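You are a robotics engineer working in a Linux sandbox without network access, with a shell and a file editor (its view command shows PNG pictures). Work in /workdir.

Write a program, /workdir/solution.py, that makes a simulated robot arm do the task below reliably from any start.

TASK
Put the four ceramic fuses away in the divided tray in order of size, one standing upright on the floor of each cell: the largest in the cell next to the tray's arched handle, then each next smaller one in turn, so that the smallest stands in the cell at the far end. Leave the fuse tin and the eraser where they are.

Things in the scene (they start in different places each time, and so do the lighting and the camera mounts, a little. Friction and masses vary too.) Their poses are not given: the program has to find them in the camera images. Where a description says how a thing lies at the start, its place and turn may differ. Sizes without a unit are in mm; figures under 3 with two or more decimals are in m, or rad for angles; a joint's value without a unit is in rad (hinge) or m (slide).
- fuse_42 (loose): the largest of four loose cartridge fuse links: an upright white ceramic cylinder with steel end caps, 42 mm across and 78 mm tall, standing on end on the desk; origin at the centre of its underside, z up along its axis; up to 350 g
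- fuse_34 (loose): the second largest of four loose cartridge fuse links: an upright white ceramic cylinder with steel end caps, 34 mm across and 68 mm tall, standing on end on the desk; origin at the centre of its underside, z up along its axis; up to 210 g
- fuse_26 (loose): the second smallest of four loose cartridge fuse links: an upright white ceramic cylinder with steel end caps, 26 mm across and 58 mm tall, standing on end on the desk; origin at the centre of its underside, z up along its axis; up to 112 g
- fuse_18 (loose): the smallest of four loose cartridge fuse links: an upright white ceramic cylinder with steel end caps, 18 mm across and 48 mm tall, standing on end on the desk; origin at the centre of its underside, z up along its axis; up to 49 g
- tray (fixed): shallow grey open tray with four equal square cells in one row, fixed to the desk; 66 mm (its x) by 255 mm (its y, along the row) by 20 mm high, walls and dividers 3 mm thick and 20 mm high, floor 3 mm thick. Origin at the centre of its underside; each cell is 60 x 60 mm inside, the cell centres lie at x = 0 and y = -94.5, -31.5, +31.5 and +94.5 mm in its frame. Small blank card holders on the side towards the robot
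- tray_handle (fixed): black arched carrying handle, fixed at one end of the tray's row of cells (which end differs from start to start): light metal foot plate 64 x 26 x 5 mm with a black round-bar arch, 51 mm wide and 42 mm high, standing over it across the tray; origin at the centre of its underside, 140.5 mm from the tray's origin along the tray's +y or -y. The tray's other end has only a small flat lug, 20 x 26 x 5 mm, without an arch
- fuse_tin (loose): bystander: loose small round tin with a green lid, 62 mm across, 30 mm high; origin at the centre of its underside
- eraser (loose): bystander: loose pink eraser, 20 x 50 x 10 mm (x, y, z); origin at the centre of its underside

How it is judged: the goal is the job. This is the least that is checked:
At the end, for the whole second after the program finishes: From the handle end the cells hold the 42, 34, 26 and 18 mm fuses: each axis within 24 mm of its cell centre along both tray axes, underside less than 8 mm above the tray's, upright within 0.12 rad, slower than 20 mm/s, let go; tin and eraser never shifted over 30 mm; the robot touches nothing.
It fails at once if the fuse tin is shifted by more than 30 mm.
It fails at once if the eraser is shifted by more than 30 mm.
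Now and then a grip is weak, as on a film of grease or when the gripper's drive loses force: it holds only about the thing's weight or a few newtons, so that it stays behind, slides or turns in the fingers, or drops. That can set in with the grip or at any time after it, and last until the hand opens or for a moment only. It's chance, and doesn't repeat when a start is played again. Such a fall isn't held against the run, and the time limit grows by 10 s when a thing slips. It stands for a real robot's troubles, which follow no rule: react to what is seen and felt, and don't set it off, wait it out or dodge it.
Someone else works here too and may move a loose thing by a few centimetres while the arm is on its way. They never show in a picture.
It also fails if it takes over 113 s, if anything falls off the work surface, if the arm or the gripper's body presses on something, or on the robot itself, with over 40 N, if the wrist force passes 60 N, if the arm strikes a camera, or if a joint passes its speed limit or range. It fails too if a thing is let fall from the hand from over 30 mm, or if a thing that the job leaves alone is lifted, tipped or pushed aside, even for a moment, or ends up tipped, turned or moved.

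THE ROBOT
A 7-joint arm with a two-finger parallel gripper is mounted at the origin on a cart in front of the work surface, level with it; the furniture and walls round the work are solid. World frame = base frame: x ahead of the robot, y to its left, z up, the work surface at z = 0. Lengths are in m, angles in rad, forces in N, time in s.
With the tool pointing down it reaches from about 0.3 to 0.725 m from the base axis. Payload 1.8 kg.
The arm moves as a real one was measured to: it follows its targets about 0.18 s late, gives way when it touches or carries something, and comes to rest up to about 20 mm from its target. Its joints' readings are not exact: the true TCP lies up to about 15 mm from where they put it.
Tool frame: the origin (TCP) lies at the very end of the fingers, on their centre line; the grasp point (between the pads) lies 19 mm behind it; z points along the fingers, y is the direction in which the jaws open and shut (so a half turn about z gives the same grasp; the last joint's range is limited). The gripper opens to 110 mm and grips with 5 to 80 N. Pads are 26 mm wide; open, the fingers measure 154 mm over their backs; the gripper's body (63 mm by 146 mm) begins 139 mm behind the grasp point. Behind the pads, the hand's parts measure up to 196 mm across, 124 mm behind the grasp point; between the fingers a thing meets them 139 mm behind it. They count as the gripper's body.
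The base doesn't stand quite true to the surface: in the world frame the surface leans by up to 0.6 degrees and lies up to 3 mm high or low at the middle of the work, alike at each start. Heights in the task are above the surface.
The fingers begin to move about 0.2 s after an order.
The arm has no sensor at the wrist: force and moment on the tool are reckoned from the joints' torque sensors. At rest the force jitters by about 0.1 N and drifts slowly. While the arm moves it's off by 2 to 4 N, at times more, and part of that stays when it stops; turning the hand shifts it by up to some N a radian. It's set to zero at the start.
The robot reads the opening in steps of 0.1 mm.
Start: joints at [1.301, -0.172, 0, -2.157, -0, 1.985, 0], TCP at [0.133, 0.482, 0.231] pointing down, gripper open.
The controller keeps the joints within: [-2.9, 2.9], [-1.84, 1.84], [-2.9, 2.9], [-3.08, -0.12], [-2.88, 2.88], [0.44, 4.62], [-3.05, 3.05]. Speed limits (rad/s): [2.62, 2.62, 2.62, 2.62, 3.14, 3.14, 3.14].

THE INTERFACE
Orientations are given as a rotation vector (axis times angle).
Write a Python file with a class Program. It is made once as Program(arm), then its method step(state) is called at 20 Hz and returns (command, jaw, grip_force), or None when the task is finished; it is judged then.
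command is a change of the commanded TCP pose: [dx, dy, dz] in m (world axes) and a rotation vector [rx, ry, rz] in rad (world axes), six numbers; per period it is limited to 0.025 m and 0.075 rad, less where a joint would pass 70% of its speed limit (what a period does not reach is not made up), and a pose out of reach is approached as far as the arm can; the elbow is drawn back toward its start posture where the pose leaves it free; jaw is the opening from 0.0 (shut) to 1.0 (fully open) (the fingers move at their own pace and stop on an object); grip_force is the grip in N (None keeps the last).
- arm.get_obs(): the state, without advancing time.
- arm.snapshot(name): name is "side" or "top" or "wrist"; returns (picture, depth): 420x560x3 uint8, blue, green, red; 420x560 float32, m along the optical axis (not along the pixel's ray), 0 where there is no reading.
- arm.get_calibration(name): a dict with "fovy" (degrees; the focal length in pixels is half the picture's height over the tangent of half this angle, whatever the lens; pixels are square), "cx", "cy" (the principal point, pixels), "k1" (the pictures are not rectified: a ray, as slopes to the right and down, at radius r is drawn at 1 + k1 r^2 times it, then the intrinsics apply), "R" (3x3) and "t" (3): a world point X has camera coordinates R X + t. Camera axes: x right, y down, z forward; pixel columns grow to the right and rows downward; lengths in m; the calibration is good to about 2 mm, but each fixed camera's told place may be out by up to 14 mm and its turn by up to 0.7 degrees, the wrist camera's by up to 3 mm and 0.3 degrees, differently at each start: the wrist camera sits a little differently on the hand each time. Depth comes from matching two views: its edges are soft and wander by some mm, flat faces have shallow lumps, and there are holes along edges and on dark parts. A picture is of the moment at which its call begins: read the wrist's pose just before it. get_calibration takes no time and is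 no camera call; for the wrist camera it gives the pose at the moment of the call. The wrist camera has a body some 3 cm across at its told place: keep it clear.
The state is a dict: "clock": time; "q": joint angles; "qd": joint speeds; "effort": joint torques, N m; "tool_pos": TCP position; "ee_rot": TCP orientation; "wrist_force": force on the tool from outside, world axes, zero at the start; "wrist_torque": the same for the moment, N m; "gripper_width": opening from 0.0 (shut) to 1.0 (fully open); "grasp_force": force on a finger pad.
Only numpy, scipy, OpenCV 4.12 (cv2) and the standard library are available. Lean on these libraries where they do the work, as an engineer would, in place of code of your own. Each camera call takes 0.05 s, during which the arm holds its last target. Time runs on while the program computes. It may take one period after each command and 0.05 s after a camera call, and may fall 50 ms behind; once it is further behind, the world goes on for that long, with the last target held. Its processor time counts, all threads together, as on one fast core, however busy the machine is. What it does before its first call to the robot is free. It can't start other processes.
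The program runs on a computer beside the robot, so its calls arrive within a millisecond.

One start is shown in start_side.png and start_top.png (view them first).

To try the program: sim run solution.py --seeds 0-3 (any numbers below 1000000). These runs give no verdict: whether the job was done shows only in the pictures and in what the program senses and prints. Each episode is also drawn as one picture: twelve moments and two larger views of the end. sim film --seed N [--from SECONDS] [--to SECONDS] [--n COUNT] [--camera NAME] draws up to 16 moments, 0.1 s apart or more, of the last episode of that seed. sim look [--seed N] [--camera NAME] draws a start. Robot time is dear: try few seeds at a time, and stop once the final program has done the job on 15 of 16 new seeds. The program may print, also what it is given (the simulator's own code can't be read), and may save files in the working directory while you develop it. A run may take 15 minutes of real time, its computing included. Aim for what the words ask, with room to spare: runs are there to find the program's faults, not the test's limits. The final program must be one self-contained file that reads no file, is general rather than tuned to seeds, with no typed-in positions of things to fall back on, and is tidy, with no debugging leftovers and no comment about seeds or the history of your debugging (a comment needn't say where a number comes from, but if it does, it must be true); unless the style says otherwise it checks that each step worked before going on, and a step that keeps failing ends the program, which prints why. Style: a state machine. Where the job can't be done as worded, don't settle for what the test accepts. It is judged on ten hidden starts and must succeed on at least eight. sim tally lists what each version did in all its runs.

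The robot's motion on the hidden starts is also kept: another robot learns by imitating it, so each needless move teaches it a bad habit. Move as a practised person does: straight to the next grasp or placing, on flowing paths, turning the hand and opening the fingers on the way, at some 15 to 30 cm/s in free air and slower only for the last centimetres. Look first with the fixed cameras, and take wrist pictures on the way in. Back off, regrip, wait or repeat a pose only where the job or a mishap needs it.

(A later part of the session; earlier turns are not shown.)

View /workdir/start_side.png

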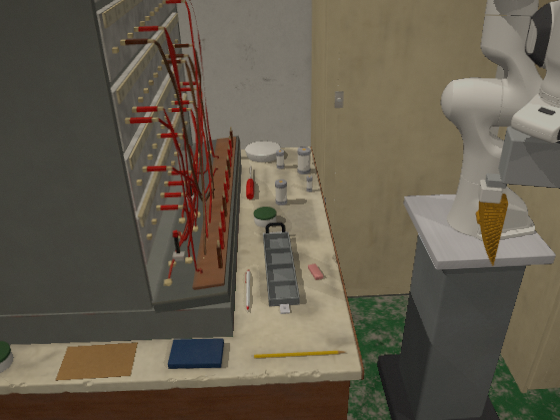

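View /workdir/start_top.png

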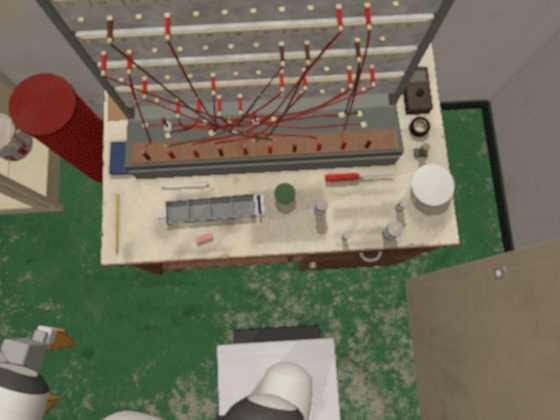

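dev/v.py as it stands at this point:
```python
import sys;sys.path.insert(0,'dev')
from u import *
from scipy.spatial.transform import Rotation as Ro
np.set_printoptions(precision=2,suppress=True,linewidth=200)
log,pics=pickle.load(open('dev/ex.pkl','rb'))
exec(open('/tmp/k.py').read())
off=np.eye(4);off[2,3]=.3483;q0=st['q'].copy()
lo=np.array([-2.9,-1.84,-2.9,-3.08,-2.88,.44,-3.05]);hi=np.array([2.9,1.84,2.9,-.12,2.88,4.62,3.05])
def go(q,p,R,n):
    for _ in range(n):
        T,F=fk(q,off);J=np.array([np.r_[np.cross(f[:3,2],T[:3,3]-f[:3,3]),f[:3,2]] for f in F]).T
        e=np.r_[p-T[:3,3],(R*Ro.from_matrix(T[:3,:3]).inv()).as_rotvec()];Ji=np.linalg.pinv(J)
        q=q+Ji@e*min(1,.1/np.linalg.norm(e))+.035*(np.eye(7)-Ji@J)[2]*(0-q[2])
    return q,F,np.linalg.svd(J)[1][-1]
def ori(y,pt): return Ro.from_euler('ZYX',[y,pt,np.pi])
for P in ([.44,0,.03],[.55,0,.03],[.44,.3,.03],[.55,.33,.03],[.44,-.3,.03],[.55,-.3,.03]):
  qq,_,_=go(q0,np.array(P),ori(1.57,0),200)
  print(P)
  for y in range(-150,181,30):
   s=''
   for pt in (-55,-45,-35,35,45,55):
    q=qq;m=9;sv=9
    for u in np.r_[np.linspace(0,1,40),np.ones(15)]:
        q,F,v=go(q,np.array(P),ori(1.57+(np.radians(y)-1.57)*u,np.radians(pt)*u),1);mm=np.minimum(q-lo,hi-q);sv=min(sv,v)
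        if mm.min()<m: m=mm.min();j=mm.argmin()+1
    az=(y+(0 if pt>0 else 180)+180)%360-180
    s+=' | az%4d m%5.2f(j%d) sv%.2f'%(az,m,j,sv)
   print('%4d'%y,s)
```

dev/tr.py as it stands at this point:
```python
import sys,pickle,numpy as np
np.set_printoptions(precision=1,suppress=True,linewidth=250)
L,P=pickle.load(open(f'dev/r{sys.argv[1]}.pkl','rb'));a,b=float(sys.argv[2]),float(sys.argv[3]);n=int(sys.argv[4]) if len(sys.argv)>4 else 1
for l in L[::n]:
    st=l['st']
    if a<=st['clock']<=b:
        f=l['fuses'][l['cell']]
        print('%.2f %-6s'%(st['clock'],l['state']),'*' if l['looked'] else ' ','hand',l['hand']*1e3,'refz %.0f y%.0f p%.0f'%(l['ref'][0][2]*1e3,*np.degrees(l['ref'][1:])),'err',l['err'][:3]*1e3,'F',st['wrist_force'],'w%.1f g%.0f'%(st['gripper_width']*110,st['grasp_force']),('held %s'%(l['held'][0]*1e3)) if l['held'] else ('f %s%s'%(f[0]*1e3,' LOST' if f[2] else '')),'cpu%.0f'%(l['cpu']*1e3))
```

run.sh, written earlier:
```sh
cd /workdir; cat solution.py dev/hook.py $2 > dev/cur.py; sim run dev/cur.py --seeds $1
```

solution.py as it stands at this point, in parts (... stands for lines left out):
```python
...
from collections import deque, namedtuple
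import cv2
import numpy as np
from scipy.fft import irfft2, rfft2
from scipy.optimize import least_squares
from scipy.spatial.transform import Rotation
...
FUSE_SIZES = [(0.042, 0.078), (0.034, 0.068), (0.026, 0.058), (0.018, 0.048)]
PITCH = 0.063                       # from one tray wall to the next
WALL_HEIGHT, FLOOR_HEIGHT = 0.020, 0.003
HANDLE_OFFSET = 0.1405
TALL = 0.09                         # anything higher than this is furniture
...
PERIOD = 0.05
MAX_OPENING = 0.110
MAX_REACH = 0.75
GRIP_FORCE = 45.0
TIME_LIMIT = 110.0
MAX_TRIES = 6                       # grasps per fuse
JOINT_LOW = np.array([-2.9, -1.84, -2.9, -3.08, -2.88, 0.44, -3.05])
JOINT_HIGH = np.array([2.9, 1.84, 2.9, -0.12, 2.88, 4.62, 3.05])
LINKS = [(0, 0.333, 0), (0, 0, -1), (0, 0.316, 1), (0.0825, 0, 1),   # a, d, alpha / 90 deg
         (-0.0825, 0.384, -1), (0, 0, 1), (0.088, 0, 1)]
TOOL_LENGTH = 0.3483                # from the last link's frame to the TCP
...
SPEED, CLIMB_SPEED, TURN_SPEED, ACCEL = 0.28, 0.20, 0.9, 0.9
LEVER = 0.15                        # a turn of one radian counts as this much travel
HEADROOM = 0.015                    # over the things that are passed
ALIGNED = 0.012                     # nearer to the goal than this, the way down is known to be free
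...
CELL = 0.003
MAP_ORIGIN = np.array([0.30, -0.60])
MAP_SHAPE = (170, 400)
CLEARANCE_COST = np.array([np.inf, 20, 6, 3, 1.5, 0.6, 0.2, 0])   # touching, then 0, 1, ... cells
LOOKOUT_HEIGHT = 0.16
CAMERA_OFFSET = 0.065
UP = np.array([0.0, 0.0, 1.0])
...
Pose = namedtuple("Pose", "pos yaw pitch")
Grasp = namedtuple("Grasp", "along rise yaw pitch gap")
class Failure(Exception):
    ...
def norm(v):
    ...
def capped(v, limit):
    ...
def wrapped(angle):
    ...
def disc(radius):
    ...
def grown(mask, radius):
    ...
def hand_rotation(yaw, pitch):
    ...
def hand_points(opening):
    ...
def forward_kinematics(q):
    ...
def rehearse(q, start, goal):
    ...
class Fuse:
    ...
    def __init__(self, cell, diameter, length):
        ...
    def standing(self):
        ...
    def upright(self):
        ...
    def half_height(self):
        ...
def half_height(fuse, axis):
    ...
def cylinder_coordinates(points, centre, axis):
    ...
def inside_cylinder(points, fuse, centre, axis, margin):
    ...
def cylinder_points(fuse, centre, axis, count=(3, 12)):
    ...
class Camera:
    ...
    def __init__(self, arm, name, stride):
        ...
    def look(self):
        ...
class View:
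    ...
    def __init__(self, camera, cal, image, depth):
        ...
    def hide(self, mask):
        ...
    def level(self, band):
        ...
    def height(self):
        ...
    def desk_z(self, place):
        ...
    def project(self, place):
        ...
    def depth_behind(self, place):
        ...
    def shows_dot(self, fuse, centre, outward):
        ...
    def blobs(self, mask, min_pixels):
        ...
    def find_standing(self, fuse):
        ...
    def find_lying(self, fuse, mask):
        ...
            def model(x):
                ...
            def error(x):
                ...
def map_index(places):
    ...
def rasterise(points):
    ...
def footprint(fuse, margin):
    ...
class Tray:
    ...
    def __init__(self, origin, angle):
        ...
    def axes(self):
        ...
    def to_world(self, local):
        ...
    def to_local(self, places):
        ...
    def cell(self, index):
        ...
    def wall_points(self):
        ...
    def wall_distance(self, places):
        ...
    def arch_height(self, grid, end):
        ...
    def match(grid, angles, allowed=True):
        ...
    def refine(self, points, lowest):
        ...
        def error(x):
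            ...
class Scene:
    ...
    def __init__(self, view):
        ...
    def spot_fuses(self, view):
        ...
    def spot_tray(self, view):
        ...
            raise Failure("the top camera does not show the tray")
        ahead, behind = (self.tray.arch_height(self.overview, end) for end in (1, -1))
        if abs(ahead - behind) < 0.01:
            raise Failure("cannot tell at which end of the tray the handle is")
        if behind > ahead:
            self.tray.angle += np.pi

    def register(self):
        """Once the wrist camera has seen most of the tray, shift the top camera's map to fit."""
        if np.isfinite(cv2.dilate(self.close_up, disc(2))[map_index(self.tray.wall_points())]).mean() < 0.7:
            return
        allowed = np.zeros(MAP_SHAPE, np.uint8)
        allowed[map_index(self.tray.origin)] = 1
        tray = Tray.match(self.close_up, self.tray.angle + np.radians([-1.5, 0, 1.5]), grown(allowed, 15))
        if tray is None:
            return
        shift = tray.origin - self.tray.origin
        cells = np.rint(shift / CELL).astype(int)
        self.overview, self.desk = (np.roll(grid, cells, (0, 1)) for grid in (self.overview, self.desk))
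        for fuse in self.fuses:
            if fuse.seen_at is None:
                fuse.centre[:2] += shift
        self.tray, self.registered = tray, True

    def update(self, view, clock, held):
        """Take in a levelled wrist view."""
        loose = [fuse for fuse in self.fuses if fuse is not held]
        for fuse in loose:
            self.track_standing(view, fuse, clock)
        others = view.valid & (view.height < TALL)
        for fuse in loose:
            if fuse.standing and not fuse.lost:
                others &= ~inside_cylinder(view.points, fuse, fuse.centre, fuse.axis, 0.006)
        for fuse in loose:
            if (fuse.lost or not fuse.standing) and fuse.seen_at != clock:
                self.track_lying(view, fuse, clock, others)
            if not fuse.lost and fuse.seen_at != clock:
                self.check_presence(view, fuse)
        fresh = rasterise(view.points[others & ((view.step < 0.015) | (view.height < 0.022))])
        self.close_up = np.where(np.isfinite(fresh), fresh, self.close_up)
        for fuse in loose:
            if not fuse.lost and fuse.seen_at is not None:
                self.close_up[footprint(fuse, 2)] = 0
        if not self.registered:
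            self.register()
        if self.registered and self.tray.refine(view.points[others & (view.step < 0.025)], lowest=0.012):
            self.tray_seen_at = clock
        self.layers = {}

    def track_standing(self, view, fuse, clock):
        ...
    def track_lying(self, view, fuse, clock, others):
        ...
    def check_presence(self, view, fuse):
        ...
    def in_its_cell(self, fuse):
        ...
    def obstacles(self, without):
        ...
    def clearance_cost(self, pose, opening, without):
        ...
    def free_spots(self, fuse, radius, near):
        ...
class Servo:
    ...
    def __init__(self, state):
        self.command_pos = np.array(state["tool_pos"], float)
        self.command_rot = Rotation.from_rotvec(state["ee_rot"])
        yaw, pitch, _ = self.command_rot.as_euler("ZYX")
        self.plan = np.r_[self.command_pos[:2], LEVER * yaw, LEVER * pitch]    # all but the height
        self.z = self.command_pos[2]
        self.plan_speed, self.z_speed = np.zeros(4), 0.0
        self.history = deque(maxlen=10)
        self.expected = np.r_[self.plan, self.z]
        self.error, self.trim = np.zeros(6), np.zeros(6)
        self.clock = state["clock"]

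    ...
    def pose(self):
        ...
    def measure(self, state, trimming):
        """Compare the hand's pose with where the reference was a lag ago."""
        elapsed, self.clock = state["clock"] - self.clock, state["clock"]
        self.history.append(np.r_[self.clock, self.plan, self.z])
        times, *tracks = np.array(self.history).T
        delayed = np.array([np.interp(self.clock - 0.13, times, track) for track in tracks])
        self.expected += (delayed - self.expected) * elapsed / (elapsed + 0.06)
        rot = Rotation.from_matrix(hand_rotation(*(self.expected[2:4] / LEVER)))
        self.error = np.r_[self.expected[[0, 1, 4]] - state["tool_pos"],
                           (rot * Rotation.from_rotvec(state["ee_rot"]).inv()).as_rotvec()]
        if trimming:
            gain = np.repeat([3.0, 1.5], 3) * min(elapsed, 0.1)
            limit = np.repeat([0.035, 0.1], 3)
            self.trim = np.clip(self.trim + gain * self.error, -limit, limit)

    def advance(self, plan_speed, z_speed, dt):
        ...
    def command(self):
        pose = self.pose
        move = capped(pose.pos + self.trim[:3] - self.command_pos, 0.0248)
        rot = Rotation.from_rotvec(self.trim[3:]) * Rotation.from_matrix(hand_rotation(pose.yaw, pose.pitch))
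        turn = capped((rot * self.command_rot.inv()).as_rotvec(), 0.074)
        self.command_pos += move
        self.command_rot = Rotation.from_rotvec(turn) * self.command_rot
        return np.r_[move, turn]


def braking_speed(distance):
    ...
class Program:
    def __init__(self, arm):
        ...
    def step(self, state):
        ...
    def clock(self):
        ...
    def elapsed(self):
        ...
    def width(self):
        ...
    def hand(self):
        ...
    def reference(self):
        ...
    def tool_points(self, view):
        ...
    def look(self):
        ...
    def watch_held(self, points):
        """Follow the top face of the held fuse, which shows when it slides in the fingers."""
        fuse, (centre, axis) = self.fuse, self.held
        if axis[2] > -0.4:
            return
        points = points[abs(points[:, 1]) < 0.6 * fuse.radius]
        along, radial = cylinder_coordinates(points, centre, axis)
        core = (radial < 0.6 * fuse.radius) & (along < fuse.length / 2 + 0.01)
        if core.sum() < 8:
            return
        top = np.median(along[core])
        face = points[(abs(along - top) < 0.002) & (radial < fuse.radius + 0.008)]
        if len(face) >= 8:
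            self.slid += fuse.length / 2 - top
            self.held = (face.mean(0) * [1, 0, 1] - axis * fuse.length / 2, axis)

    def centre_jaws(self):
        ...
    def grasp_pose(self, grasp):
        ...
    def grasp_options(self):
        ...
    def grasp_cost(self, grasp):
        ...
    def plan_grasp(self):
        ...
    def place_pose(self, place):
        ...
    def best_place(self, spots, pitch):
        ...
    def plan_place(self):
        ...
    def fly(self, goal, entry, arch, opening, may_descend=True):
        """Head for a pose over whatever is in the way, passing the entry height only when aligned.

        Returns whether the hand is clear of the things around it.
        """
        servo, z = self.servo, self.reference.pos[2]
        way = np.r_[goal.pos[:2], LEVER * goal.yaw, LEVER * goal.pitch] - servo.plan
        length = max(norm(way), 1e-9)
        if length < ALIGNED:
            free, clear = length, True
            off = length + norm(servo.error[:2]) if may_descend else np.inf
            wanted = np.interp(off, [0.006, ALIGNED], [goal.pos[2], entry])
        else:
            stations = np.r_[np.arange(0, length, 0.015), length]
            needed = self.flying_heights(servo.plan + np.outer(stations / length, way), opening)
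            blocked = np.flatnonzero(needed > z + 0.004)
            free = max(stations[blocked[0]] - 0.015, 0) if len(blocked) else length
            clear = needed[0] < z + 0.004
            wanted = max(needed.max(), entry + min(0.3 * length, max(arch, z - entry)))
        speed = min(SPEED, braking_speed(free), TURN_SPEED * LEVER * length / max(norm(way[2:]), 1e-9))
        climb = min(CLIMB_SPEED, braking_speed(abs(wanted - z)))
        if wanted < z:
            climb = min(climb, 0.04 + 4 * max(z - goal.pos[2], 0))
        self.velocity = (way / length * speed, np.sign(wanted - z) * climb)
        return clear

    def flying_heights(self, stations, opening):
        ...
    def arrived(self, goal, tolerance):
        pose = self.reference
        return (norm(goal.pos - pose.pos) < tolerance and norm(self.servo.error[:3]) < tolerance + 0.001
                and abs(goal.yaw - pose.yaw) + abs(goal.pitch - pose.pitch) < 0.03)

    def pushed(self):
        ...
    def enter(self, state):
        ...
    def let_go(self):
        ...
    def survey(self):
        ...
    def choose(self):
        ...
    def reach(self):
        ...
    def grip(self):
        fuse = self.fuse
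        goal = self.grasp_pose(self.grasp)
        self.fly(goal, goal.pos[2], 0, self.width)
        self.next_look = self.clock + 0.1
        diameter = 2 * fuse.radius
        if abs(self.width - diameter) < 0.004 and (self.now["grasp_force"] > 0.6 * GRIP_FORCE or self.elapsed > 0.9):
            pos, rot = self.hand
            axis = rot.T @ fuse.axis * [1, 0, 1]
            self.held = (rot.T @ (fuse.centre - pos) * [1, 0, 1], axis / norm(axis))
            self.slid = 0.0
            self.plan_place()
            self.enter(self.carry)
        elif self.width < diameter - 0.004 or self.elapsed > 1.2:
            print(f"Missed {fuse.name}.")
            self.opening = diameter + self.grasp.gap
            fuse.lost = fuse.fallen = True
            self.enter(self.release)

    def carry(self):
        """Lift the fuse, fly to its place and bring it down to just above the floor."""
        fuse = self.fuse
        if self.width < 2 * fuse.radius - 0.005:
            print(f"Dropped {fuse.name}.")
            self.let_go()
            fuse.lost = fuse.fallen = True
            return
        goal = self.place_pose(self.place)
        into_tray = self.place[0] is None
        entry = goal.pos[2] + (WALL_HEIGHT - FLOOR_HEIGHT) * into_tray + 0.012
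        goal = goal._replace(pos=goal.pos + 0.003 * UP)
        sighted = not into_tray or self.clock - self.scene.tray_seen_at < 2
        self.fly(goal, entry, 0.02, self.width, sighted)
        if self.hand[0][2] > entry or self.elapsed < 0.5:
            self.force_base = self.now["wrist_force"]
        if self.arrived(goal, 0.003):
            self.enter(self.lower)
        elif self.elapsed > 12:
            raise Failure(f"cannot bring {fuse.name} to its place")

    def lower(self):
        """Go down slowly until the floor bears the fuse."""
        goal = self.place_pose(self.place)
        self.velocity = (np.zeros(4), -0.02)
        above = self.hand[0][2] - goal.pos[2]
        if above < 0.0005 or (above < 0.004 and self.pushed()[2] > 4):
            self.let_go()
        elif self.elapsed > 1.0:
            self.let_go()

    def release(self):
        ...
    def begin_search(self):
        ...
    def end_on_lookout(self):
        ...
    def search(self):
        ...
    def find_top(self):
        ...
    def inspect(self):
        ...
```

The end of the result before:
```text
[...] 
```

```bash
cd /workdir; cat > dev/id.py <<'E'
import sys,pickle;sys.path.insert(0,'.')
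from solution import *
print(cv2.dilate(np.full((9,9),-np.inf,np.float32),disc(2))[4,4])
np.set_printoptions(precision=2,suppress=True,linewidth=200)
from scipy.ndimage import gaussian_filter1d as gf
D=[]
log,_=pickle.load(open('dev/ex.pkl','rb'))
t=np.array([l[0]['clock'] for l in log])
D.append(([l[0] for l in log[:-1]],t[1:]-.05,np.array([l[1] for l in log[1:]]),Rotation.from_rotvec([l[2] for l in log[1:]])))
for k in sys.argv[1:]:
    L,_=pickle.load(open(f'dev/r{k}.pkl','rb'));t=np.array([l['st']['clock'] for l in L])
    p=np.array([l['ref'][0]+[0,0,l['st']['tool_pos'][2]-l['hand'][2]]+l['trim'][:3] for l in L[:-1]])
    R=Rotation.from_rotvec([l['trim'][3:] for l in L[:-1]])*Rotation.from_matrix([hand_rotation(*l['ref'][1:]) for l in L[:-1]])
    D.append(([l['st'] for l in L[:-1]],t[1:]-.05,p,R))
from scipy.spatial.transform import Slerp
for dl in (0.05,.1,.15):
 for mode in ('none','tanh.05','tanh.01','hold'):
  A=[];B=[]
  for sts,tc,p,R in D:
    t=np.array([s['clock'] for s in sts]);q=np.array([s['q'] for s in sts]);qd=np.array([s['qd'] for s in sts]);qdd=np.gradient(gf(qd,1,axis=0),t,axis=0)
    sl=Slerp(tc,R);h=np.zeros(7)
    for i,s in enumerate(sts):
        tt=np.clip(t[i]-dl,tc[0],tc[-1]);J=forward_kinematics(q[i])[2]
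        r=np.r_[[np.interp(tt,tc,p[:,k]) for k in range(3)]-s['tool_pos'],(sl(tt)*Rotation.from_rotvec(s['ee_rot']).inv()).as_rotvec()]
        if i: h=np.clip(h+(q[i]-q[i-1])/.002,-1,1)
        sg={'none':0*h,'tanh.05':np.tanh(qd[i]/.05),'tanh.01':np.tanh(qd[i]/.01),'hold':h}[mode]
        W=np.array([1,1,1,.3,.3,.3])
        A.append(W[:,None]*np.hstack([J*qd[i],J*qdd[i],J*sg,J]));B.append(W*r)
  A=np.vstack(A);B=np.concatenate(B);x=np.linalg.lstsq(A,B,rcond=None)[0]
  print(dl,mode,(B-A@x).reshape(-1,6).std(0)*1e3)
  if mode!='none' and dl==.1: print((x*1e3).reshape(4,7))
E
python3 dev/id.py 0
```

```text
-inf
0.05 none [5.25 4.94 4.69 3.08 3.28 3.36]
0.05 tanh.05 [5.26 4.68 4.42 2.64 3.31 3.2 ]
0.05 tanh.01 [5.17 4.65 4.44 2.58 3.25 3.13]
0.05 hold [5.17 4.73 4.66 2.82 3.1  2.93]
0.1 none [4.56 3.34 3.55 2.84 3.02 2.98]
0.1 tanh.05 [4.48 3.19 3.31 2.48 3.02 2.66]
[[121.86 168.94 120.8  168.2   87.84 182.79 130.91]
 [  9.08  14.96   8.77  13.38   0.16  11.74   5.97]
 [  1.16   4.99   4.11   5.55  14.92   7.58  21.4 ]
 [ -2.45  -4.63   0.14   2.13  -4.58   2.28  -1.27]]
0.1 tanh.01 [4.39 3.13 3.33 2.4  2.96 2.61]
[[120.81 172.45 124.26 171.14 104.36 184.92 138.8 ]
 [  9.35  14.83   8.48  13.16   0.48  11.35   5.77]
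 [  1.21   3.78   3.25   4.72  10.01   6.92  16.96]
 [ -4.44  -4.57   2.05   2.15  -4.8    1.86  -1.25]]
0.1 hold [4.39 3.09 3.54 2.53 2.8  2.31]
[[115.71 181.48 132.22 185.78 121.86 186.36 149.22]
 [  9.83  15.06   9.41  13.9    2.43  12.32   6.99]
 [  1.77   0.66   1.59   0.83   6.19   6.13  10.67]
 [ -3.47  -4.52   1.26   2.13  -5.13  -0.02   0.47]]
0.15 none [4.21 2.82 3.1  2.68 2.85 3.04]
0.15 tanh.05 [4.1  2.72 2.92 2.39 2.82 2.69]
0.15 tanh.01 [4.01 2.68 2.92 2.31 2.76 2.66]
0.15 hold [3.98 2.63 3.09 2.34 2.6  2.25]
```

```bash
cd /workdir; sed -i '/^from scipy.spatial.transform import Slerp/,$d' dev/id.py; cat >> dev/id.py <<'E'
from scipy.signal import lfilter
# joint-space model: joints of the commanded pose (elbow as measured), then delay + 2nd order + play
S=[]
for sts,tc,p,R in D:
    t=np.array([s['clock'] for s in sts]);q=np.array([s['q'] for s in sts]);Q=[]
    for i in range(len(t)):
        j=np.searchsorted(t,tc[i]+.22).clip(0,len(t)-1);qq=q[j].copy()
        for _ in range(3):
            P,M,J=forward_kinematics(qq);e=np.r_[p[i]-P,(R[i]*Rotation.from_matrix(M).inv()).as_rotvec()]
            qq=qq+np.linalg.pinv(J)@e
        Q.append(qq)
    S.append((t,q,tc,np.array(Q)))
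def sim(x,t,tc,u):
    dl,w,z,f,c=x;h=.005;T=np.arange(0,t[-1],h);U=np.interp(T-dl,tc+.05,u);y=u[0];v=0;Y=[]
    for a in U:
        acc=w*w*(a+c-y-f*np.tanh(v/.02))-2*z*w*v
        v+=h*acc/(1+h*w*w*abs(f)/.02/np.cosh(min(abs(v)/.02,20))**2);y+=h*v;Y.append(y)
    return np.interp(t,T,Y)
for j in range(7):
    r=least_squares(lambda x:np.concatenate([sim(x,t,tc,Q[:,j])-q[:,j] for t,q,tc,Q in S]),[.03,12,.9,.003,0],x_scale=[.05,5,.5,.003,.003],max_nfev=20)
    print(j+1,r.x*[1,1,1,1e3,1e3],'lag %.3f'%(r.x[0]+.05+2*r.x[2]/r.x[1]),'rms mrad %.1f'%(r.fun.std()*1e3))
E
python3 dev/id.py 0
cat > dev/rp.py <<'E'
import sys,pickle,glob;sys.path.insert(0,'.')
from solution import *
np.set_printoptions(precision=1,suppress=True,linewidth=200)
def pics(k): return [(n,s,c,im,np.float32(d)/2e4) for f in sorted(glob.glob(f'dev/p{k}_*.pkl')) for n,s,c,im,d in pickle.load(open(f,'rb'))]
def col(h,lo=-.015,hi=.085): return cv2.applyColorMap(np.uint8(np.clip((np.nan_to_num(h,neginf=-1)-lo)/(hi-lo)*255,0,255)),cv2.COLORMAP_TURBO)
class A:
    def __init__(s,P): s.P=P;s.i=0
    def get_obs(s): return s.P[0][1]
    def get_calibration(s,n): return [p for p in s.P[s.i:] if p[0]==n][0][2]
    def snapshot(s,n): s.i+=1; return s.P[s.i-1][3:]
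E
cat > dev/v.py <<'E'
from rp import *
P=pics(0);a=A(P);p=Program(a);p.survey();T=[col(p.scene.overview)]
for i in range(5):
    p.now=P[a.i][1];p.look();T.append(col(p.scene.close_up));print(p.scene.tray.origin*1e3,p.desk_z)
cv2.imwrite('dev/a.png',np.hstack([cv2.resize(np.vstack(T),None,fx=1.3,fy=1.3)[:1260],np.vstack([P[i][3] for i in (2,3,4)])]))
E
python3 dev/v.py
```

View /workdir/dev/a.png

```text
-inf
1 [ 0.08 10.97  0.56  2.59  0.39] lag 0.236 rms mrad 3.2
2 [ 0.12 11.72  0.73 19.92  6.52] lag 0.293 rms mrad 8.9
3 [ 0.07 10.4   0.67 -0.77 -0.23] lag 0.244 rms mrad 3.3
4 [ 0.05  7.72  0.71 21.82 -3.09] lag 0.283 rms mrad 8.1
5 [-0.03  6.75  0.55 27.5   2.51] lag 0.185 rms mrad 5.5
6 [ 0.07 10.93  0.68 13.8  -1.8 ] lag 0.247 rms mrad 8.8
7 [ 0.02  8.42  0.61 35.64 -1.82] lag 0.211 rms mrad 8.8
[477. 186.] 0.005383706105282465
[477. 186.] 0.005207455777701487
[473.2 186.8] 0.004715717875182504
[473.8 186.3] 0.00023537266216988421
[473.8 185.8] -0.00036365170462702295
```

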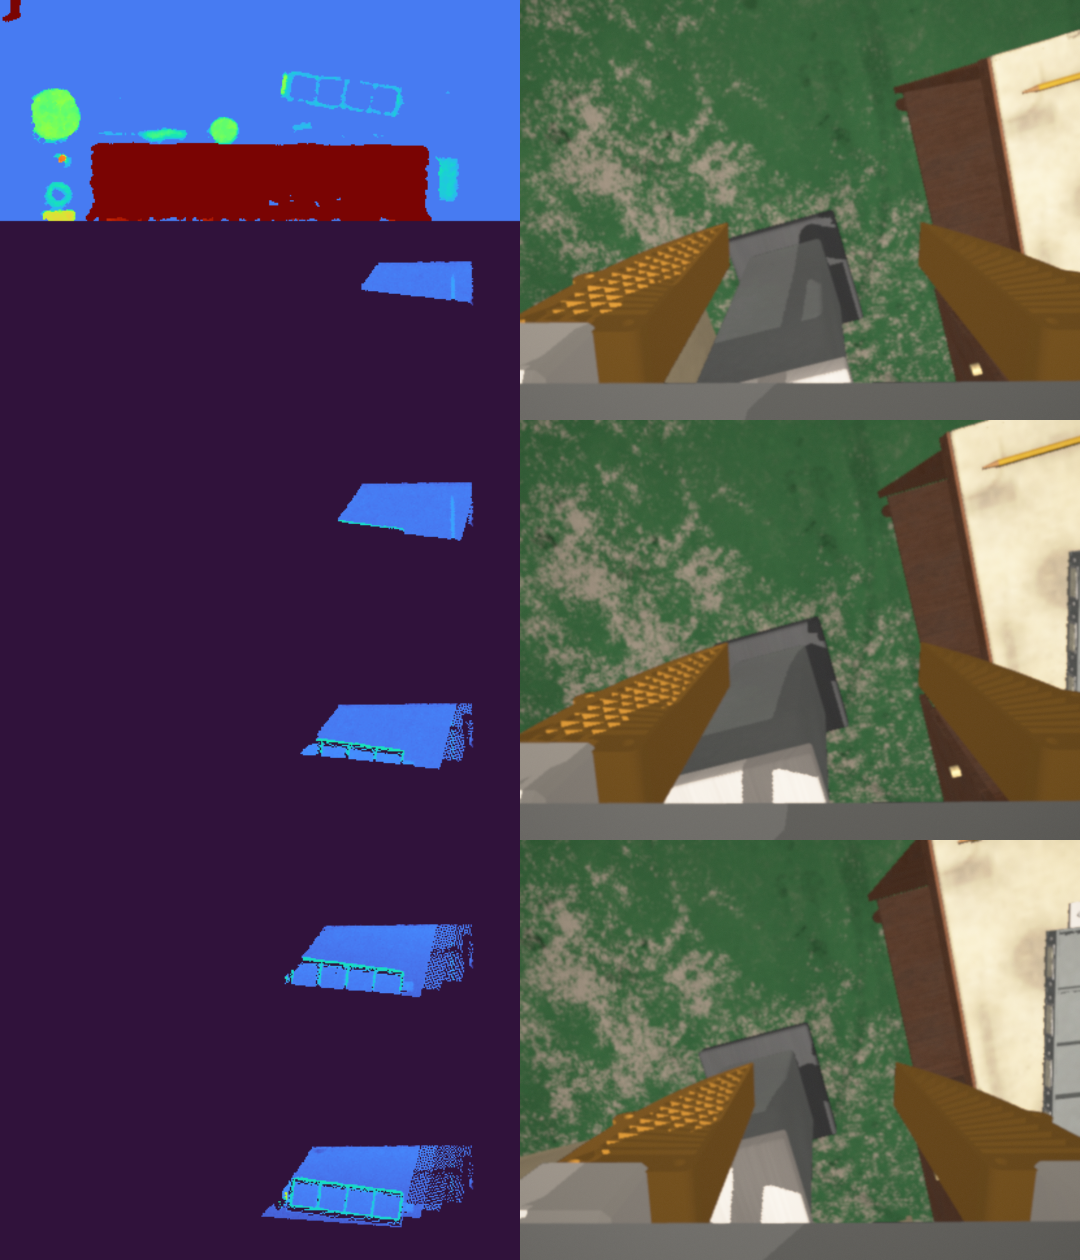

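```bash
cd /workdir; cat > dev/ed.py <<'E'
s=open('/workdir/solution.py').read()
def rep(a,b):
    global s
    assert s.count(a)==1,(s.count(a),a)
    s=s.replace(a,b)
def between(a,b,new):
    global s
    assert s.count(a)==1,(s.count(a),a)
    i=s.index(a);j=s.index(b,i) if b else len(s);s=s[:i]+new+s[j:]
def save(): open('/workdir/solution.py','w').write(s)
E
python3 - <<'E'
exec(open('dev/ed.py').read())
rep("def register(self):","def register(self, share):")
rep("if np.isfinite(cv2.dilate(self.close_up, disc(2))[map_index(self.tray.wall_points())]).mean() < 0.7:","if grown(np.isfinite(self.close_up), 2)[map_index(self.tray.wall_points())].mean() < share:")
rep("self.register()","self.register(0.85 if held is None else 0.65)")
rep("""            gain = np.repeat([3.0, 1.5], 3) * min(elapsed, 0.1)
            limit = np.repeat([0.035, 0.1], 3)
            self.trim = np.clip(self.trim + gain * self.error, -limit, limit)
""","""            ahead = np.r_[self.plan, self.z] - self.expected
            calm = 1 / (1 + (np.array([norm(ahead[:2]), ahead[4], norm(ahead[2:4])]) / 0.015) ** 2)
            gain = np.repeat([2.5, 2.5, 1.5] * calm, [2, 1, 3]) * min(elapsed, 0.1)
            limit = np.repeat([0.035, 0.1], 3)
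            self.offset = np.clip(self.offset + gain * self.error, -limit, limit)
            self.trim = self.offset + 0.4 * np.clip(self.error, -limit, limit)
""")
rep("self.error, self.trim = np.zeros(6), np.zeros(6)","self.error, self.offset, self.trim = np.zeros((3, 6))")
rep("""        move = capped(pose.pos + self.trim[:3] - self.command_pos, 0.0248)
""","""        # Shoulder and elbow lag more than the base, so outward and upward motion is given a lead.
        outward = pose.pos[:2] / norm(pose.pos[:2])
        lead = 0.05 * np.r_[outward * (outward @ self.plan_speed[:2]), self.z_speed]
        move = capped(pose.pos + lead + self.trim[:3] - self.command_pos, 0.0248)
""")
rep("""            wanted = np.interp(off, [0.006, ALIGNED], [goal.pos[2], entry])
""","""            wanted = np.interp(off, [0.005, ALIGNED], [goal.pos[2], entry])
            if may_descend:
                wanted = max(goal.pos[2], min(wanted, z))
""")
rep("""            self.slid += fuse.length / 2 - top
            self.held = (face.mean(0) * [1, 0, 1] - axis * fuse.length / 2, axis)
""","""            self.held = (face.mean(0) * [1, 0, 1] - axis * fuse.length / 2, axis)
            self.slid += (centre - self.held[0]) @ axis
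""")
rep("if abs(self.width - diameter) < 0.004 and","if -0.006 < self.width - diameter < 0.003 and")
rep("elif self.width < diameter - 0.004 or","elif self.width < diameter - 0.006 or")
rep("2 * fuse.radius - 0.005:","2 * fuse.radius - 0.007:")
rep("norm(self.servo.error[:3]) < tolerance + 0.001","norm(self.servo.error[:3]) < tolerance + 0.002")
save()
E
rm dev/r*.pkl dev/p*.pkl; bash dev/run.sh 0-1; python3 dev/tr.py 0 2.5 15 2
```

```text
seed 0: ran (31.87 s, 0.57 s of it while the program computed)
  peaks (forces smoothed over 0.04 s; joint_speed as a share of its limit): {'wrist_N': 7.38, 'joint_speed': 0.34}
  printed:
    0.0 reach 42   | 4.6 grip 42  yaw 42 pitch 0 gap 36 cost 0.0 | 7.9 release 42 slid -0.0  |
    8.2 reach 34   | 10.0 grip 34  yaw 82 pitch 0 gap 36 cost 0.0 | 13.2 release 34 slid -0.1  |
    13.5 reach 26   | 16.6 grip 26  yaw 37 pitch 0 gap 36 cost 0.0 | 20.8 release 26 slid 0.0  |
    21.1 reach 18   | 24.6 grip 18  yaw 82 pitch 0 gap 36 cost 0.0 | 29.0 release 18 slid -0.1  |
    29.3 inspect 18   | All four fuses stand in their cells.
    30.4 end 18   | final [array([1.1, 1.8, 2.9]), array([-0.6,  0.2,  2.9]), array([-3.4,  0. ,  3. ]), array([-3.7,  1.7,  2.8])]
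    log 0
seed 1: ran (32.75 s, 0.35 s of it while the program computed)
  peaks (forces smoothed over 0.04 s; joint_speed as a share of its limit): {'wrist_N': 7.18, 'joint_speed': 0.4}
  printed:
    0.0 reach 42   | 3.5 grip 42  yaw 98 pitch 0 gap 36 cost 0.0 | 6.4 release 42 slid -0.1  |
    6.7 reach 34   | 9.2 grip 34  yaw 98 pitch 0 gap 36 cost 0.0 | 13.1 release 34 slid 0.3  |
    13.4 reach 26   | 17.0 grip 26  yaw 98 pitch 0 gap 36 cost 0.0 | 21.8 release 26 slid 0.1  |
    22.1 reach 18   | 25.3 grip 18  yaw 98 pitch 0 gap 36 cost 0.0 | 29.8 release 18 slid -0.2  |
    30.1 inspect 18   | All four fuses stand in their cells.
    31.3 end 18   | final [array([-1. ,  2.9,  2.8]), array([0.5, 0.9, 2.7]), array([-1.9,  2.4,  2.8]), array([-3.1,  2.4,  2.8])]
    log 1
seed 0 drawn, picture: /workdir/pics/film_13_0.png
seed 1 drawn, picture: /workdir/pics/film_13_1.png
2 run
2.54 reach    hand [389.6 -20.4 152.4] refz 135 y80 p0 err [ 4.  -8.6  2.1] F [-1.8  1.1 -0.5] w78.0 g0 f [ 466.7 -175.5   39. ] cpu0
2.64 reach  * hand [402.9 -47.  144.5] refz 123 y81 p0 err [ 3.1 -7.4  1.7] F [ 0.2  1.2 -0.1] w78.0 g0 f [ 466.7 -175.5   39. ] cpu70
2.79 reach    hand [422.8 -86.5 132.4] refz 112 y81 p0 err [ 2.  -6.4  0.8] F [-1.8  1.2 -0.1] w78.0 g0 f [ 466.7 -175.5   39. ] cpu0
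2.94 reach    hand [ 439.5 -120.   120.4] refz 104 y81 p0 err [ 2.1 -7.3  0.7] F [0.9 1.4 0.6] w78.0 g0 f [ 466.7 -175.5   39. ] cpu3
3.04 reach  * hand [ 447.7 -141.3  112.8] refz 101 y79 p0 err [ 3.4 -5.3  0.4] F [ 0.3  1.9 -0.8] w78.0 g0 f [ 466.7 -175.5   39. ] cpu86
3.19 reach    hand [ 455.5 -162.9  102.1] refz 106 y72 p0 err [ 4.2 -1.5  0.5] F [-0.7 -0.7 -1.2] w78.0 g0 f [ 466.7 -175.5   39. ] cpu0
3.34 reach    hand [ 458.7 -173.4  100.1] refz 114 y66 p0 err [4.3 2.6 3.3] F [-2.2  0.8 -1.3] w78.0 g0 f [ 506.5 -179.    39. ] cpu2
3.44 reach  * hand [ 463.8 -174.3  104.9] refz 111 y58 p0 err [2.  1.7 2.6] F [-3.8  0.3 -2.1] w78.0 g0 f [ 505.8 -179.1   39. ] cpu46
3.59 reach    hand [ 477.  -172.3  116.7] refz 106 y52 p0 err [-1.6 -1.9 -4.6] F [-0.8  1.4 -1.2] w78.0 g0 f [ 505.8 -179.1   39. ] cpu0
3.74 reach    hand [ 487.5 -172.4  117.3] refz 101 y46 p0 err [-2.1 -3.1 -8. ] F [-1.1  0.8 -1. ] w78.0 g0 f [ 505.4 -178.9   39. ] cpu3
3.84 reach  * hand [ 491.1 -173.3  110.8] refz 84 y43 p0 err [ 1.2 -3.  -5.2] F [-0.3 -1.1  0.5] w78.0 g0 f [ 505.6 -179.4   39. ] cpu66
3.99 reach    hand [ 494.9 -174.2   97.1] refz 65 y43 p0 err [ 4.9 -3.   0.7] F [-0.5  0.6  1.9] w78.0 g0 f [ 505.6 -179.4   39. ] cpu0
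4.14 reach    hand [ 501.7 -175.1   76.7] refz 49 y43 p0 err [ 1.4 -2.8  2.6] F [2.  0.2 0.3] w78.0 g0 f [ 505.1 -179.5   39. ] cpu1
4.24 reach  * hand [ 503.  -178.2   61.7] refz 39 y43 p0 err [0.9 0.1 3.6] F [ 2.8 -1.4  0.3] w78.0 g0 f [ 505.2 -179.5   39. ] cpu47
4.39 reach    hand [ 502.4 -181.5   43.5] refz 36 y43 p0 err [1.7 3.3 4.6] F [ 0.2 -1.2 -3. ] w78.0 g0 f [ 505.2 -179.5   39. ] cpu0
4.54 reach    hand [ 502.  -181.8   35.6] refz 36 y43 p0 err [2.1 3.5 4.2] F [ 1.5 -1.2 -0.4] w78.0 g0 f [ 505.1 -179.4   39. ] cpu2
4.64 grip   * hand [ 502.7 -181.2   34.8] refz 36 y43 p0 err [1.3 3.  2.6] F [ 0.6 -1.7  0.1] w78.0 g0 f [ 505.2 -179.4   39. ] cpu41
4.84 grip   * hand [ 504.3 -180.4   33.6] refz 36 y43 p0 err [-0.2  2.2  2.6] F [ 0.6 -1.3 -0.2] w68.9 g0 f [ 505.2 -179.4   39. ] cpu45
5.04 carry  * hand [ 505.  -179.6   33.5] refz 44 y43 p0 err [-0.9  1.5  2.5] F [-0.1 -1.7 -1.2] w39.2 g45 held [ 0.9 -0.  -5.7] cpu69
5.19 carry    hand [ 505.1 -179.7   33.7] refz 68 y43 p0 err [-1.   1.2  3.1] F [-0.4 -2.2 -3.5] w39.2 g45 held [ 0.9 -0.  -5.7] cpu0
5.34 carry    hand [ 505.8 -180.2   42.1] refz 92 y46 p0 err [-1.7  1.5  9.5] F [ 0.2  0.3 -7.9] w39.2 g45 held [ 0.8 -0.  -5.7] cpu3
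5.44 carry  * hand [ 506.3 -178.    58.4] refz 109 y52 p0 err [-2.7  1.9 10.4] F [ 2.  -4.5 -5.7] w39.2 g45 held [ 0.8 -0.  -5.7] cpu57
5.59 carry    hand [ 504.8 -160.6   91.9] refz 115 y54 p0 err [-5.   5.4  2. ] F [-0.4 -1.9 -3.7] w39.2 g45 held [ 0.8 -0.  -5.7] cpu2
5.74 carry    hand [ 504.2 -132.3  115.9] refz 116 y59 p0 err [-8.5 -0.3 -7.7] F [ 1.8  0.2 -1.1] w39.2 g45 held [ 0.9 -0.  -5.7] cpu2
5.84 carry  * hand [ 501.1 -115.9  119.4] refz 116 y66 p0 err [-8.  -2.9 -6.4] F [ 2.6 -0.3 -2.5] w39.2 g45 held [ 0.9 -0.  -5.7] cpu49
5.99 carry    hand [487.9 -88.  111.8] refz 116 y72 p0 err [-0.6  1.3  3.8] F [ 0.3  0.6 -3.8] w39.2 g45 held [ 0.9 -0.  -5.7] cpu0
6.14 carry    hand [479.3 -50.9 105.7] refz 113 y78 p1 err [ 2.7 -0.8 10.3] F [ 0.3 -0.2 -4.5] w39.2 g45 held [ 0.7 -0.  -5.7] cpu3
6.24 carry  * hand [478.  -24.1 106.6] refz 98 y85 p1 err [ 0.8 -2.7  9.4] F [-1.4 -0.7 -6. ] w39.2 g45 held [ 0.8 -0.  -5.7] cpu58
6.39 carry    hand [478.4  15.3 106.8] refz 93 y90 p1 err [-3.  -3.7  1.1] F [-0.4 -0.7 -3.2] w39.2 g45 held [ 0.8 -0.  -5.7] cpu3
6.54 carry    hand [474.3  49.8 100. ] refz 91 y93 p1 err [ 0.2 -3.7 -2.5] F [-2.1  0.9 -4.2] w39.2 g45 held [ 0.7 -0.  -5.7] cpu0
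6.64 carry  * hand [471.2  68.7  95.8] refz 81 y95 p1 err [ 4.1 -2.7 -2.8] F [-2.8  2.1 -3.6] w39.2 g45 held [ 0.9 -0.  -5.7] cpu66
6.79 carry    hand [471.   86.8  90.9] refz 69 y95 p1 err [ 8.  -1.8 -0.9] F [-5.3  1.6 -3.7] w39.2 g45 held [ 0.9 -0.  -5.7] cpu0
6.94 carry    hand [478.2  92.2  80.1] refz 68 y95 p1 err [ 6.2  1.  -1.6] F [-3.5  1.4 -2.4] w39.2 g45 held [ 0.8 -0.  -5.7] cpu0
7.04 carry  * hand [482.7  92.1  70.5] refz 57 y95 p1 err [6.3 3.3 1.2] F [-4.4 -0.2 -5.4] w39.2 g45 held [ 0.9 -0.  -5.7] cpu128
7.19 carry    hand [492.2  92.9  62.1] refz 47 y95 p1 err [4.3 3.  2.7] F [-2.4  2.1 -3.9] w39.2 g45 held [ 0.9 -0.  -5.7] cpu0
7.34 carry    hand [499.1  93.6  53.4] refz 41 y95 p1 err [0.2 2.4 1.4] F [-2.1 -0.5 -4.3] w39.2 g45 held [ 0.8 -0.  -5.7] cpu2
7.44 lower  * hand [500.2  93.5  46.6] refz 38 y95 p1 err [-0.2  2.4  0.9] F [-1.6 -1.1 -5.2] w39.2 g45 held [ 0.9 -0.  -5.7] cpu42
7.59 lower    hand [499.4  94.   40.3] refz 36 y95 p1 err [0.8 2.  1.2] F [-0.6  1.3 -4.7] w39.2 g45 held [ 0.9 -0.  -5.7] cpu0
7.74 lower    hand [499.4  94.7  38.5] refz 33 y95 p1 err [ 0.8  1.2 -0.4] F [-0.3  1.9 -4.7] w39.2 g45 held [ 0.8 -0.  -5.7] cpu0
7.84 lower  * hand [499.9  94.9  37.8] refz 30 y95 p1 err [ 0.4  1.  -1.9] F [-0.2  1.7 -4.1] w39.2 g45 held [ 0.8 -0.  -5.7] cpu60
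7.99 release   hand [500.6  95.   36.8] refz 29 y95 p1 err [-0.4  0.8 -4. ] F [-1.4  1.1 -0.6] w39.2 g45 f [501.8  96.1  42.4] cpu0
8.14 release   hand [501.1  95.1  36.8] refz 29 y95 p1 err [-0.9  0.7 -6.5] F [-0.8  1.7 -1.3] w39.2 g45 f [501.2  95.5  42.4] cpu1
8.24 reach  * hand [501.8  95.3  37. ] refz 29 y95 p1 err [-1.6  0.6 -7.3] F [-1.2  1.1 -0.4] w55.9 g0 f [461.  -60.1  34.1] cpu68
8.39 reach    hand [502.6  95.5  37.2] refz 46 y95 p1 err [-2.4  0.4 -7.8] F [-2.   0.8  0. ] w59.8 g0 f [461.  -60.1  34.1] cpu0
8.54 reach    hand [503.7  95.7  38.3] refz 71 y95 p1 err [-3.5  0.2 -3.3] F [-2.3  1.6 -1.4] w60.0 g0 f [461.  -60.1  34.1] cpu2
8.64 reach  * hand [506.4  96.3  44.8] refz 100 y95 p1 err [-6.1 -0.4  3.5] F [-3.1  0.7 -2.7] w60.0 g0 f [461.  -60.1  34.1] cpu56
8.79 reach    hand [507.1  97.5  72.4] refz 114 y94 p1 err [-6.9 -1.6  4.2] F [-2.3  0.5 -2.2] w60.0 g0 f [461.  -60.1  34.1] cpu2
8.94 reach    hand [505.2  95.6 106.2] refz 120 y91 p1 err [-6.4 -5.  -5.6] F [-4.7  1.  -0.4] w60.0 g0 f [461.  -60.1  34.1] cpu2
9.04 reach  * hand [501.7  85.4 122.4] refz 114 y88 p0 err [ -6.8  -9.8 -10. ] F [-3.2  2.5 -0.1] w68.6 g0 f [461.  -60.1  34.1] cpu67
9.19 reach    hand [491.6  47.4 124.7] refz 105 y85 p0 err [-6.3 -8.5 -7.6] F [-1.6 -0.8  2.2] w69.9 g0 f [461.  -60.1  34.1] cpu0
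9.34 reach    hand [477.4   0.4 109.6] refz 96 y84 p0 err [-1.8  1.5  2.3] F [ 1.3  0.7 -1.3] w70.0 g0 f [461.6 -60.7  34. ] cpu0
9.44 reach  * hand [469.4 -25.1  99. ] refz 87 y83 p0 err [0.4 4.2 7. ] F [-3.7 -0.1 -1.6] w70.0 g0 f [460.2 -61.5  34. ] cpu77
9.59 reach    hand [462.9 -46.   89.4] refz 65 y82 p0 err [1.1 1.9 6.4] F [-2.7 -0.2 -0.2] w70.0 g0 f [460.2 -61.5  34. ] cpu1
9.74 reach    hand [462.  -52.3  81.8] refz 44 y82 p0 err [-1.5 -3.2 -0.3] F [-1.3 -0.7  1.2] w70.0 g0 f [459.6 -61.6  34.1] cpu0
9.84 reach  * hand [460.8 -54.1  69.1] refz 34 y82 p0 err [-1.7 -5.  -4. ] F [-0.5  0.5  2.5] w70.0 g0 f [459.2 -61.8  34. ] cpu36
9.99 reach    hand [456.1 -58.5  43.5] refz 28 y82 p0 err [ 2.2 -2.4  0. ] F [-3.1 -1.1 -1.1] w70.0 g0 f [459.2 -61.8  34. ] cpu1
10.14 grip     hand [453.1 -62.9  28.3] refz 26 y82 p0 err [4.7 1.5 5.2] F [-0.3  2.5 -0.1] w70.0 g0 f [458.9 -61.2  34. ] cpu0
10.24 grip     hand [453.1 -64.4  25.1] refz 26 y82 p0 err [4.5 3.  4. ] F [-0.5  0.9 -0.7] w70.0 g0 f [458.9 -61.2  34. ] cpu0
10.34 grip     hand [453.7 -64.5  25.2] refz 26 y82 p0 err [3.7 3.4 2. ] F [-0.8  0.6  0.2] w60.9 g0 f [458.9 -61.2  34. ] cpu1
10.44 carry    hand [454.5 -64.2  25.5] refz 26 y82 p0 err [2.8 3.2 0.9] F [-0.3  0.8 -0.5] w31.1 g45 held [ 3.5  0.  -8.6] cpu10
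10.54 carry  * hand [454.9 -63.9  25.8] refz 49 y82 p0 err [2.4 2.9 0.5] F [-1.4  1.2 -2. ] w31.1 g45 held [ 3.4  0.  -8.7] cpu106
10.69 carry    hand [456.3 -63.1  27.5] refz 74 y82 p0 err [1.  2.2 4.9] F [-0.8  1.  -3.8] w31.1 g45 held [ 3.4  0.  -8.7] cpu1
10.84 carry    hand [458.5 -59.7  45.4] refz 97 y82 p0 err [-0.9  0.7  9.4] F [-2.2  0.9 -2.6] w31.1 g45 held [ 3.6  0.  -8.8] cpu3
10.94 carry  * hand [463.  -52.6  68.2] refz 114 y82 p0 err [-3.1  3.7  5.6] F [-2.4 -1.5 -5.2] w31.1 g45 held [ 3.5  0.  -8.7] cpu102
11.09 carry    hand [473.  -24.4 104.1] refz 120 y82 p0 err [-5.8  7.8 -4.9] F [-2.4 -1.3 -1.3] w31.1 g45 held [ 3.5  0.  -8.7] cpu2
11.24 carry    hand [478.9  12.7 120.5] refz 121 y82 p0 err [-5.7 -2.2 -7.6] F [-2.6  0.5 -1.7] w31.1 g45 held [ 3.5  0.  -8.8] cpu3
11.34 carry  * hand [478.6  31.4 120.4] refz 121 y82 p0 err [-1.8 -5.3 -3.1] F [-4.2  1.2 -3.1] w31.1 g45 held [ 3.5  0.  -8.7] cpu45
11.49 carry    hand [482.8  57.7 118. ] refz 121 y82 p0 err [2.2 4.1 1.9] F [-3.  -0.2 -3.5] w31.1 g45 held [ 3.5  0.  -8.7] cpu1
11.64 carry    hand [494.1  92.8 117.3] refz 121 y82 p0 err [-0.3  5.6  3.2] F [-2.6  0.2 -1.3] w31.1 g45 held [ 3.5  0.  -8.7] cpu0
11.74 carry  * hand [501.1 118.7 117.3] refz 98 y82 p1 err [-2.   1.3  2.9] F [-0.6 -0.6 -2.2] w31.1 g45 held [ 3.7  0.  -8.7] cpu47
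11.89 carry    hand [504.9 146.2 113.5] refz 73 y82 p1 err [-0.4 -5.1  1. ] F [ 1.   1.6 -0.8] w31.1 g45 held [ 3.7  0.  -8.7] cpu1
12.04 carry    hand [504.6 154.2  92. ] refz 51 y82 p1 err [ 2.9 -3.4 -0.3] F [-2.1  0.9 -1.6] w31.1 g45 held [ 3.5  0.  -8.7] cpu0
12.14 carry  * hand [506.3 154.9  71. ] refz 37 y82 p1 err [ 2.2 -1.1  2.2] F [-1.   0.1 -1.8] w31.1 g45 held [ 3.5  0.  -8.7] cpu66
12.29 carry    hand [508.4 155.5  41.7] refz 32 y82 p1 err [ 0.6 -0.2  8.3] F [-2.7  2.  -2.9] w31.1 g45 held [ 3.5  0.  -8.7] cpu1
12.44 carry    hand [508.5 155.3  28.6] refz 32 y82 p1 err [0.6 0.5 9.1] F [-5.4  0.6  7.8] w31.1 g45 held [ 3.5  0.  -8.7] cpu2
12.54 lower  * hand [509.6 156.1  30.3] refz 31 y82 p1 err [-0.6 -0.1  3.6] F [-1.4  0.6 -2. ] w31.1 g45 held [ 3.4  0.  -8.7] cpu215
12.69 lower    hand [510.6 157.6  32.2] refz 29 y82 p1 err [-1.8 -1.4 -0.1] F [-1.5  1.  -2.4] w31.1 g45 held [ 3.4  0.  -8.7] cpu3
12.84 lower    hand [511.  158.3  32.3] refz 26 y82 p1 err [-2.5 -2.  -1.9] F [-0.6  1.3 -2.2] w31.1 g45 held [ 3.5  0.  -8.7] cpu1
12.94 lower  * hand [510.8 158.1  31.6] refz 23 y82 p1 err [-2.3 -1.8 -2.9] F [-0.6  0.7 -1.9] w31.1 g45 held [ 3.5  0.  -8.7] cpu50
13.09 lower    hand [510.  157.3  29.9] refz 21 y82 p1 err [-1.6 -1.  -4.2] F [ 0.   1.  -1.3] w31.1 g45 held [ 3.5  0.  -8.7] cpu0
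13.24 release   hand [509.4 156.9  28.6] refz 18 y82 p1 err [-1.  -0.6 -5.8] F [-1.1  0.2  2. ] w31.1 g45 f [511.6 160.2  37.3] cpu1
13.34 release * hand [509.8 157.   28.7] refz 18 y82 p1 err [-1.4 -0.7 -7.8] F [-2.3 -0.1  2.3] w31.1 g45 f [511.8 159.5  37.3] cpu241
13.49 release   hand [510.  157.1  28.6] refz 18 y82 p1 err [-1.6 -0.8 -9.8] F [-2.   0.6  0. ] w40.2 g0 f [511.8 159.5  37.3] cpu6
13.71 reach    hand [509.8 156.7  27.8] refz 26 y82 p1 err [-1.4 -0.4 -9.5] F [-1.6 -0.1 -0.2] w51.8 g0 f [ 513.3 -300.9   29.1] cpu177
13.86 reach    hand [509.8 156.6  27.7] refz 51 y82 p1 err [-1.4 -0.3 -7.5] F [-1.5  0.1 -0. ] w51.9 g0 f [ 513.3 -300.9   29.1] cpu0
13.96 reach  * hand [510.4 156.6  29.2] refz 81 y82 p1 err [-2.  -0.3  0.7] F [-3.3  0.6 -1.9] w51.9 g0 f [ 513.3 -300.9   29.1] cpu76
14.11 reach    hand [511.9 156.3  49.3] refz 100 y82 p1 err [-3.5 -0.   7.7] F [-2.3  1.  -2.2] w51.9 g0 f [ 513.3 -300.9   29.1] cpu5
14.31 reach    hand [512.7 152.6  95.5] refz 110 y78 p0 err [-4.3 -3.3 -4.9] F [-1.9  1.2  0.1] w51.9 g0 f [ 513.3 -300.9   29.1] cpu9
14.46 reach    hand [512.9 138.8 115.4] refz 113 y75 p0 err [ -4.3  -6.3 -11.8] F [-1.9  1.7  0. ] w61.5 g0 f [ 513.3 -300.9   29.1] cpu5
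14.56 reach  * hand [513.9 116.6 117. ] refz 113 y71 p0 err [-5.2 -5.7 -7.7] F [-2.9  2.1 -1.1] w62.0 g0 f [ 513.3 -300.9   29.1] cpu79
14.71 reach    hand [512.2  68.5 109.1] refz 113 y67 p0 err [-3.1  2.8  3.2] F [-2.5  0.5 -1.4] w62.0 g0 f [ 513.3 -300.9   29.1] cpu3
14.86 reach    hand [511.   23.6 105.8] refz 114 y64 p0 err [-1.5  8.6  7.9] F [-0.7 -0.4 -0.9] w62.0 g0 f [ 513.3 -300.9   29.1] cpu2
14.96 reach  * hand [511.9  -1.9 107.6] refz 114 y60 p0 err [-2.2  6.8  6.7] F [-0.8  2.2 -1.4] w62.0 g0 f [ 513.3 -300.9   29.1] cpu256
```

```bash
cd /workdir; python3 - <<'E'
exec(open('dev/ed.py').read())
rep("others = view.valid & (view.height < TALL)","others = view.valid & (view.height > -0.01) & (view.height < TALL)")
rep("0.04 + 4 * max(z - goal.pos[2], 0)","0.025 + 3 * max(z - goal.pos[2], 0)")
rep("""        goal = goal._replace(pos=goal.pos + 0.003 * UP)
""","")
rep("""        if self.arrived(goal, 0.003):
            self.enter(self.lower)""","""        if self.arrived(goal, 0.006):
            self.enter(self.lower)""")
rep("np.zeros(4), -0.02)","np.zeros(4), -0.03)")
rep("if above < 0.0005 or","if above < 0.001 or")
save()
E
cat > dev/v.py <<'E'
from rp import *
import cProfile,pstats
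cv2.setNumThreads(1)
P=pics(0);a=A(P);p=Program(a);p.survey()
def f():
  for i in range(22):
    p.now=P[a.i][1];p.look();p.scene.obstacles(None);p.scene.obstacles(p.fuse);print(p.scene.tray.origin*1e3,p.scene.registered,p.fuse.centre*1e3,end='|')
cProfile.run('f()','/tmp/pr');pstats.Stats('/tmp/pr').sort_stats('cumtime').print_stats(28)
E
OMP_NUM_THREADS=1 python3 dev/v.py
```

```text
[515.6 191.9] False [ 508.3 -172.6   39. ]|[515.6 191.9] False [ 508.3 -172.6   39. ]|[515.6 191.9] False [ 508.3 -172.6   39. ]|[515.6 191.9] False [ 508.3 -172.6   39. ]|[515.3 198. ] True [ 508.7 -166.5   39. ]|[514.8 196.5] True [ 508.7 -166.5   39. ]|[514.2 194.6] True [ 508.7 -166.5   39. ]|[513.6 192.9] True [ 508.7 -166.5   39. ]|[512.7 191.5] True [ 508.7 -166.5   39. ]|[511.8 190.1] True [ 508.7 -166.5   39. ]|[511.8 190.1] True [ 508.7 -166.5   39. ]|[511.8 190.1] True [ 508.7 -166.5   39. ]|[511.8 190.1] True [ 506.4 -179.    39. ]|[511.8 190.1] True [ 505.8 -179.    39. ]|[511.8 190.1] True [ 505.4 -178.9   39. ]|[511.8 190.1] True [ 505.6 -179.4   39. ]|[511.8 190.1] True [ 505.1 -179.5   39. ]|[511.8 190.1] True [ 505.2 -179.4   39. ]|[511.8 190.1] True [ 505.1 -179.4   39. ]|[511.8 190.1] True [ 505.2 -179.4   39. ]|[511.8 190.1] True [ 505.2 -179.1   39. ]|[511.8 190.1] True [ 505.2 -179.4   39. ]|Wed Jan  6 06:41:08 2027    /tmp/pr

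         131686 function calls (131514 primitive calls) in 0.632 seconds

   Ordered by: cumulative time
   List reduced from 363 to 28 due to restriction <28>

   ncalls  tottime  percall  cumtime  percall filename:lineno(function)
        1    0.000    0.000    0.632    0.632 {built-in method builtins.exec}
        1    0.000    0.000    0.632    0.632 <string>:1(<module>)
        1    0.001    0.001    0.632    0.632 /workdir/dev/v.py:5(f)
       22    0.008    0.000    0.474    0.022 /workdir/solution.py:748(look)
       22    0.034    0.002    0.378    0.017 /workdir/solution.py:509(update)
       44    0.023    0.001    0.146    0.003 /workdir/solution.py:583(obstacles)
       88    0.004    0.000    0.130    0.001 /workdir/solution.py:169(inside_cylinder)
       88    0.085    0.001    0.123    0.001 /workdir/solution.py:162(cylinder_coordinates)
       88    0.000    0.000    0.113    0.001 /workdir/solution.py:534(track_standing)
       88    0.039    0.000    0.112    0.001 /workdir/solution.py:280(find_standing)
      187    0.002    0.000    0.085    0.000 /workdir/solution.py:356(footprint)
      187    0.008    0.000    0.056    0.000 /workdir/solution.py:174(cylinder_points)
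       22    0.019    0.001    0.049    0.002 /workdir/solution.py:221(level)
       88    0.038    0.000    0.038    0.000 {built-in method numpy._core._multiarray_umath.c_einsum}
       18    0.003    0.000    0.035    0.002 /workdir/solution.py:417(refine)
      543    0.030    0.000    0.030    0.000 {dilate}
       22    0.000    0.000    0.027    0.001 /workdir/solution.py:197(look)
       22    0.009    0.000    0.027    0.001 /workdir/solution.py:205(__init__)
       88    0.002    0.000    0.025    0.000 /workdir/solution.py:276(blobs)
       22    0.001    0.000    0.023    0.001 /workdir/solution.py:348(rasterise)
      279    0.003    0.000    0.022    0.000 /workdir/solution.py:81(grown)
       88    0.022    0.000    0.022    0.000 {connectedComponentsWithStats}
```

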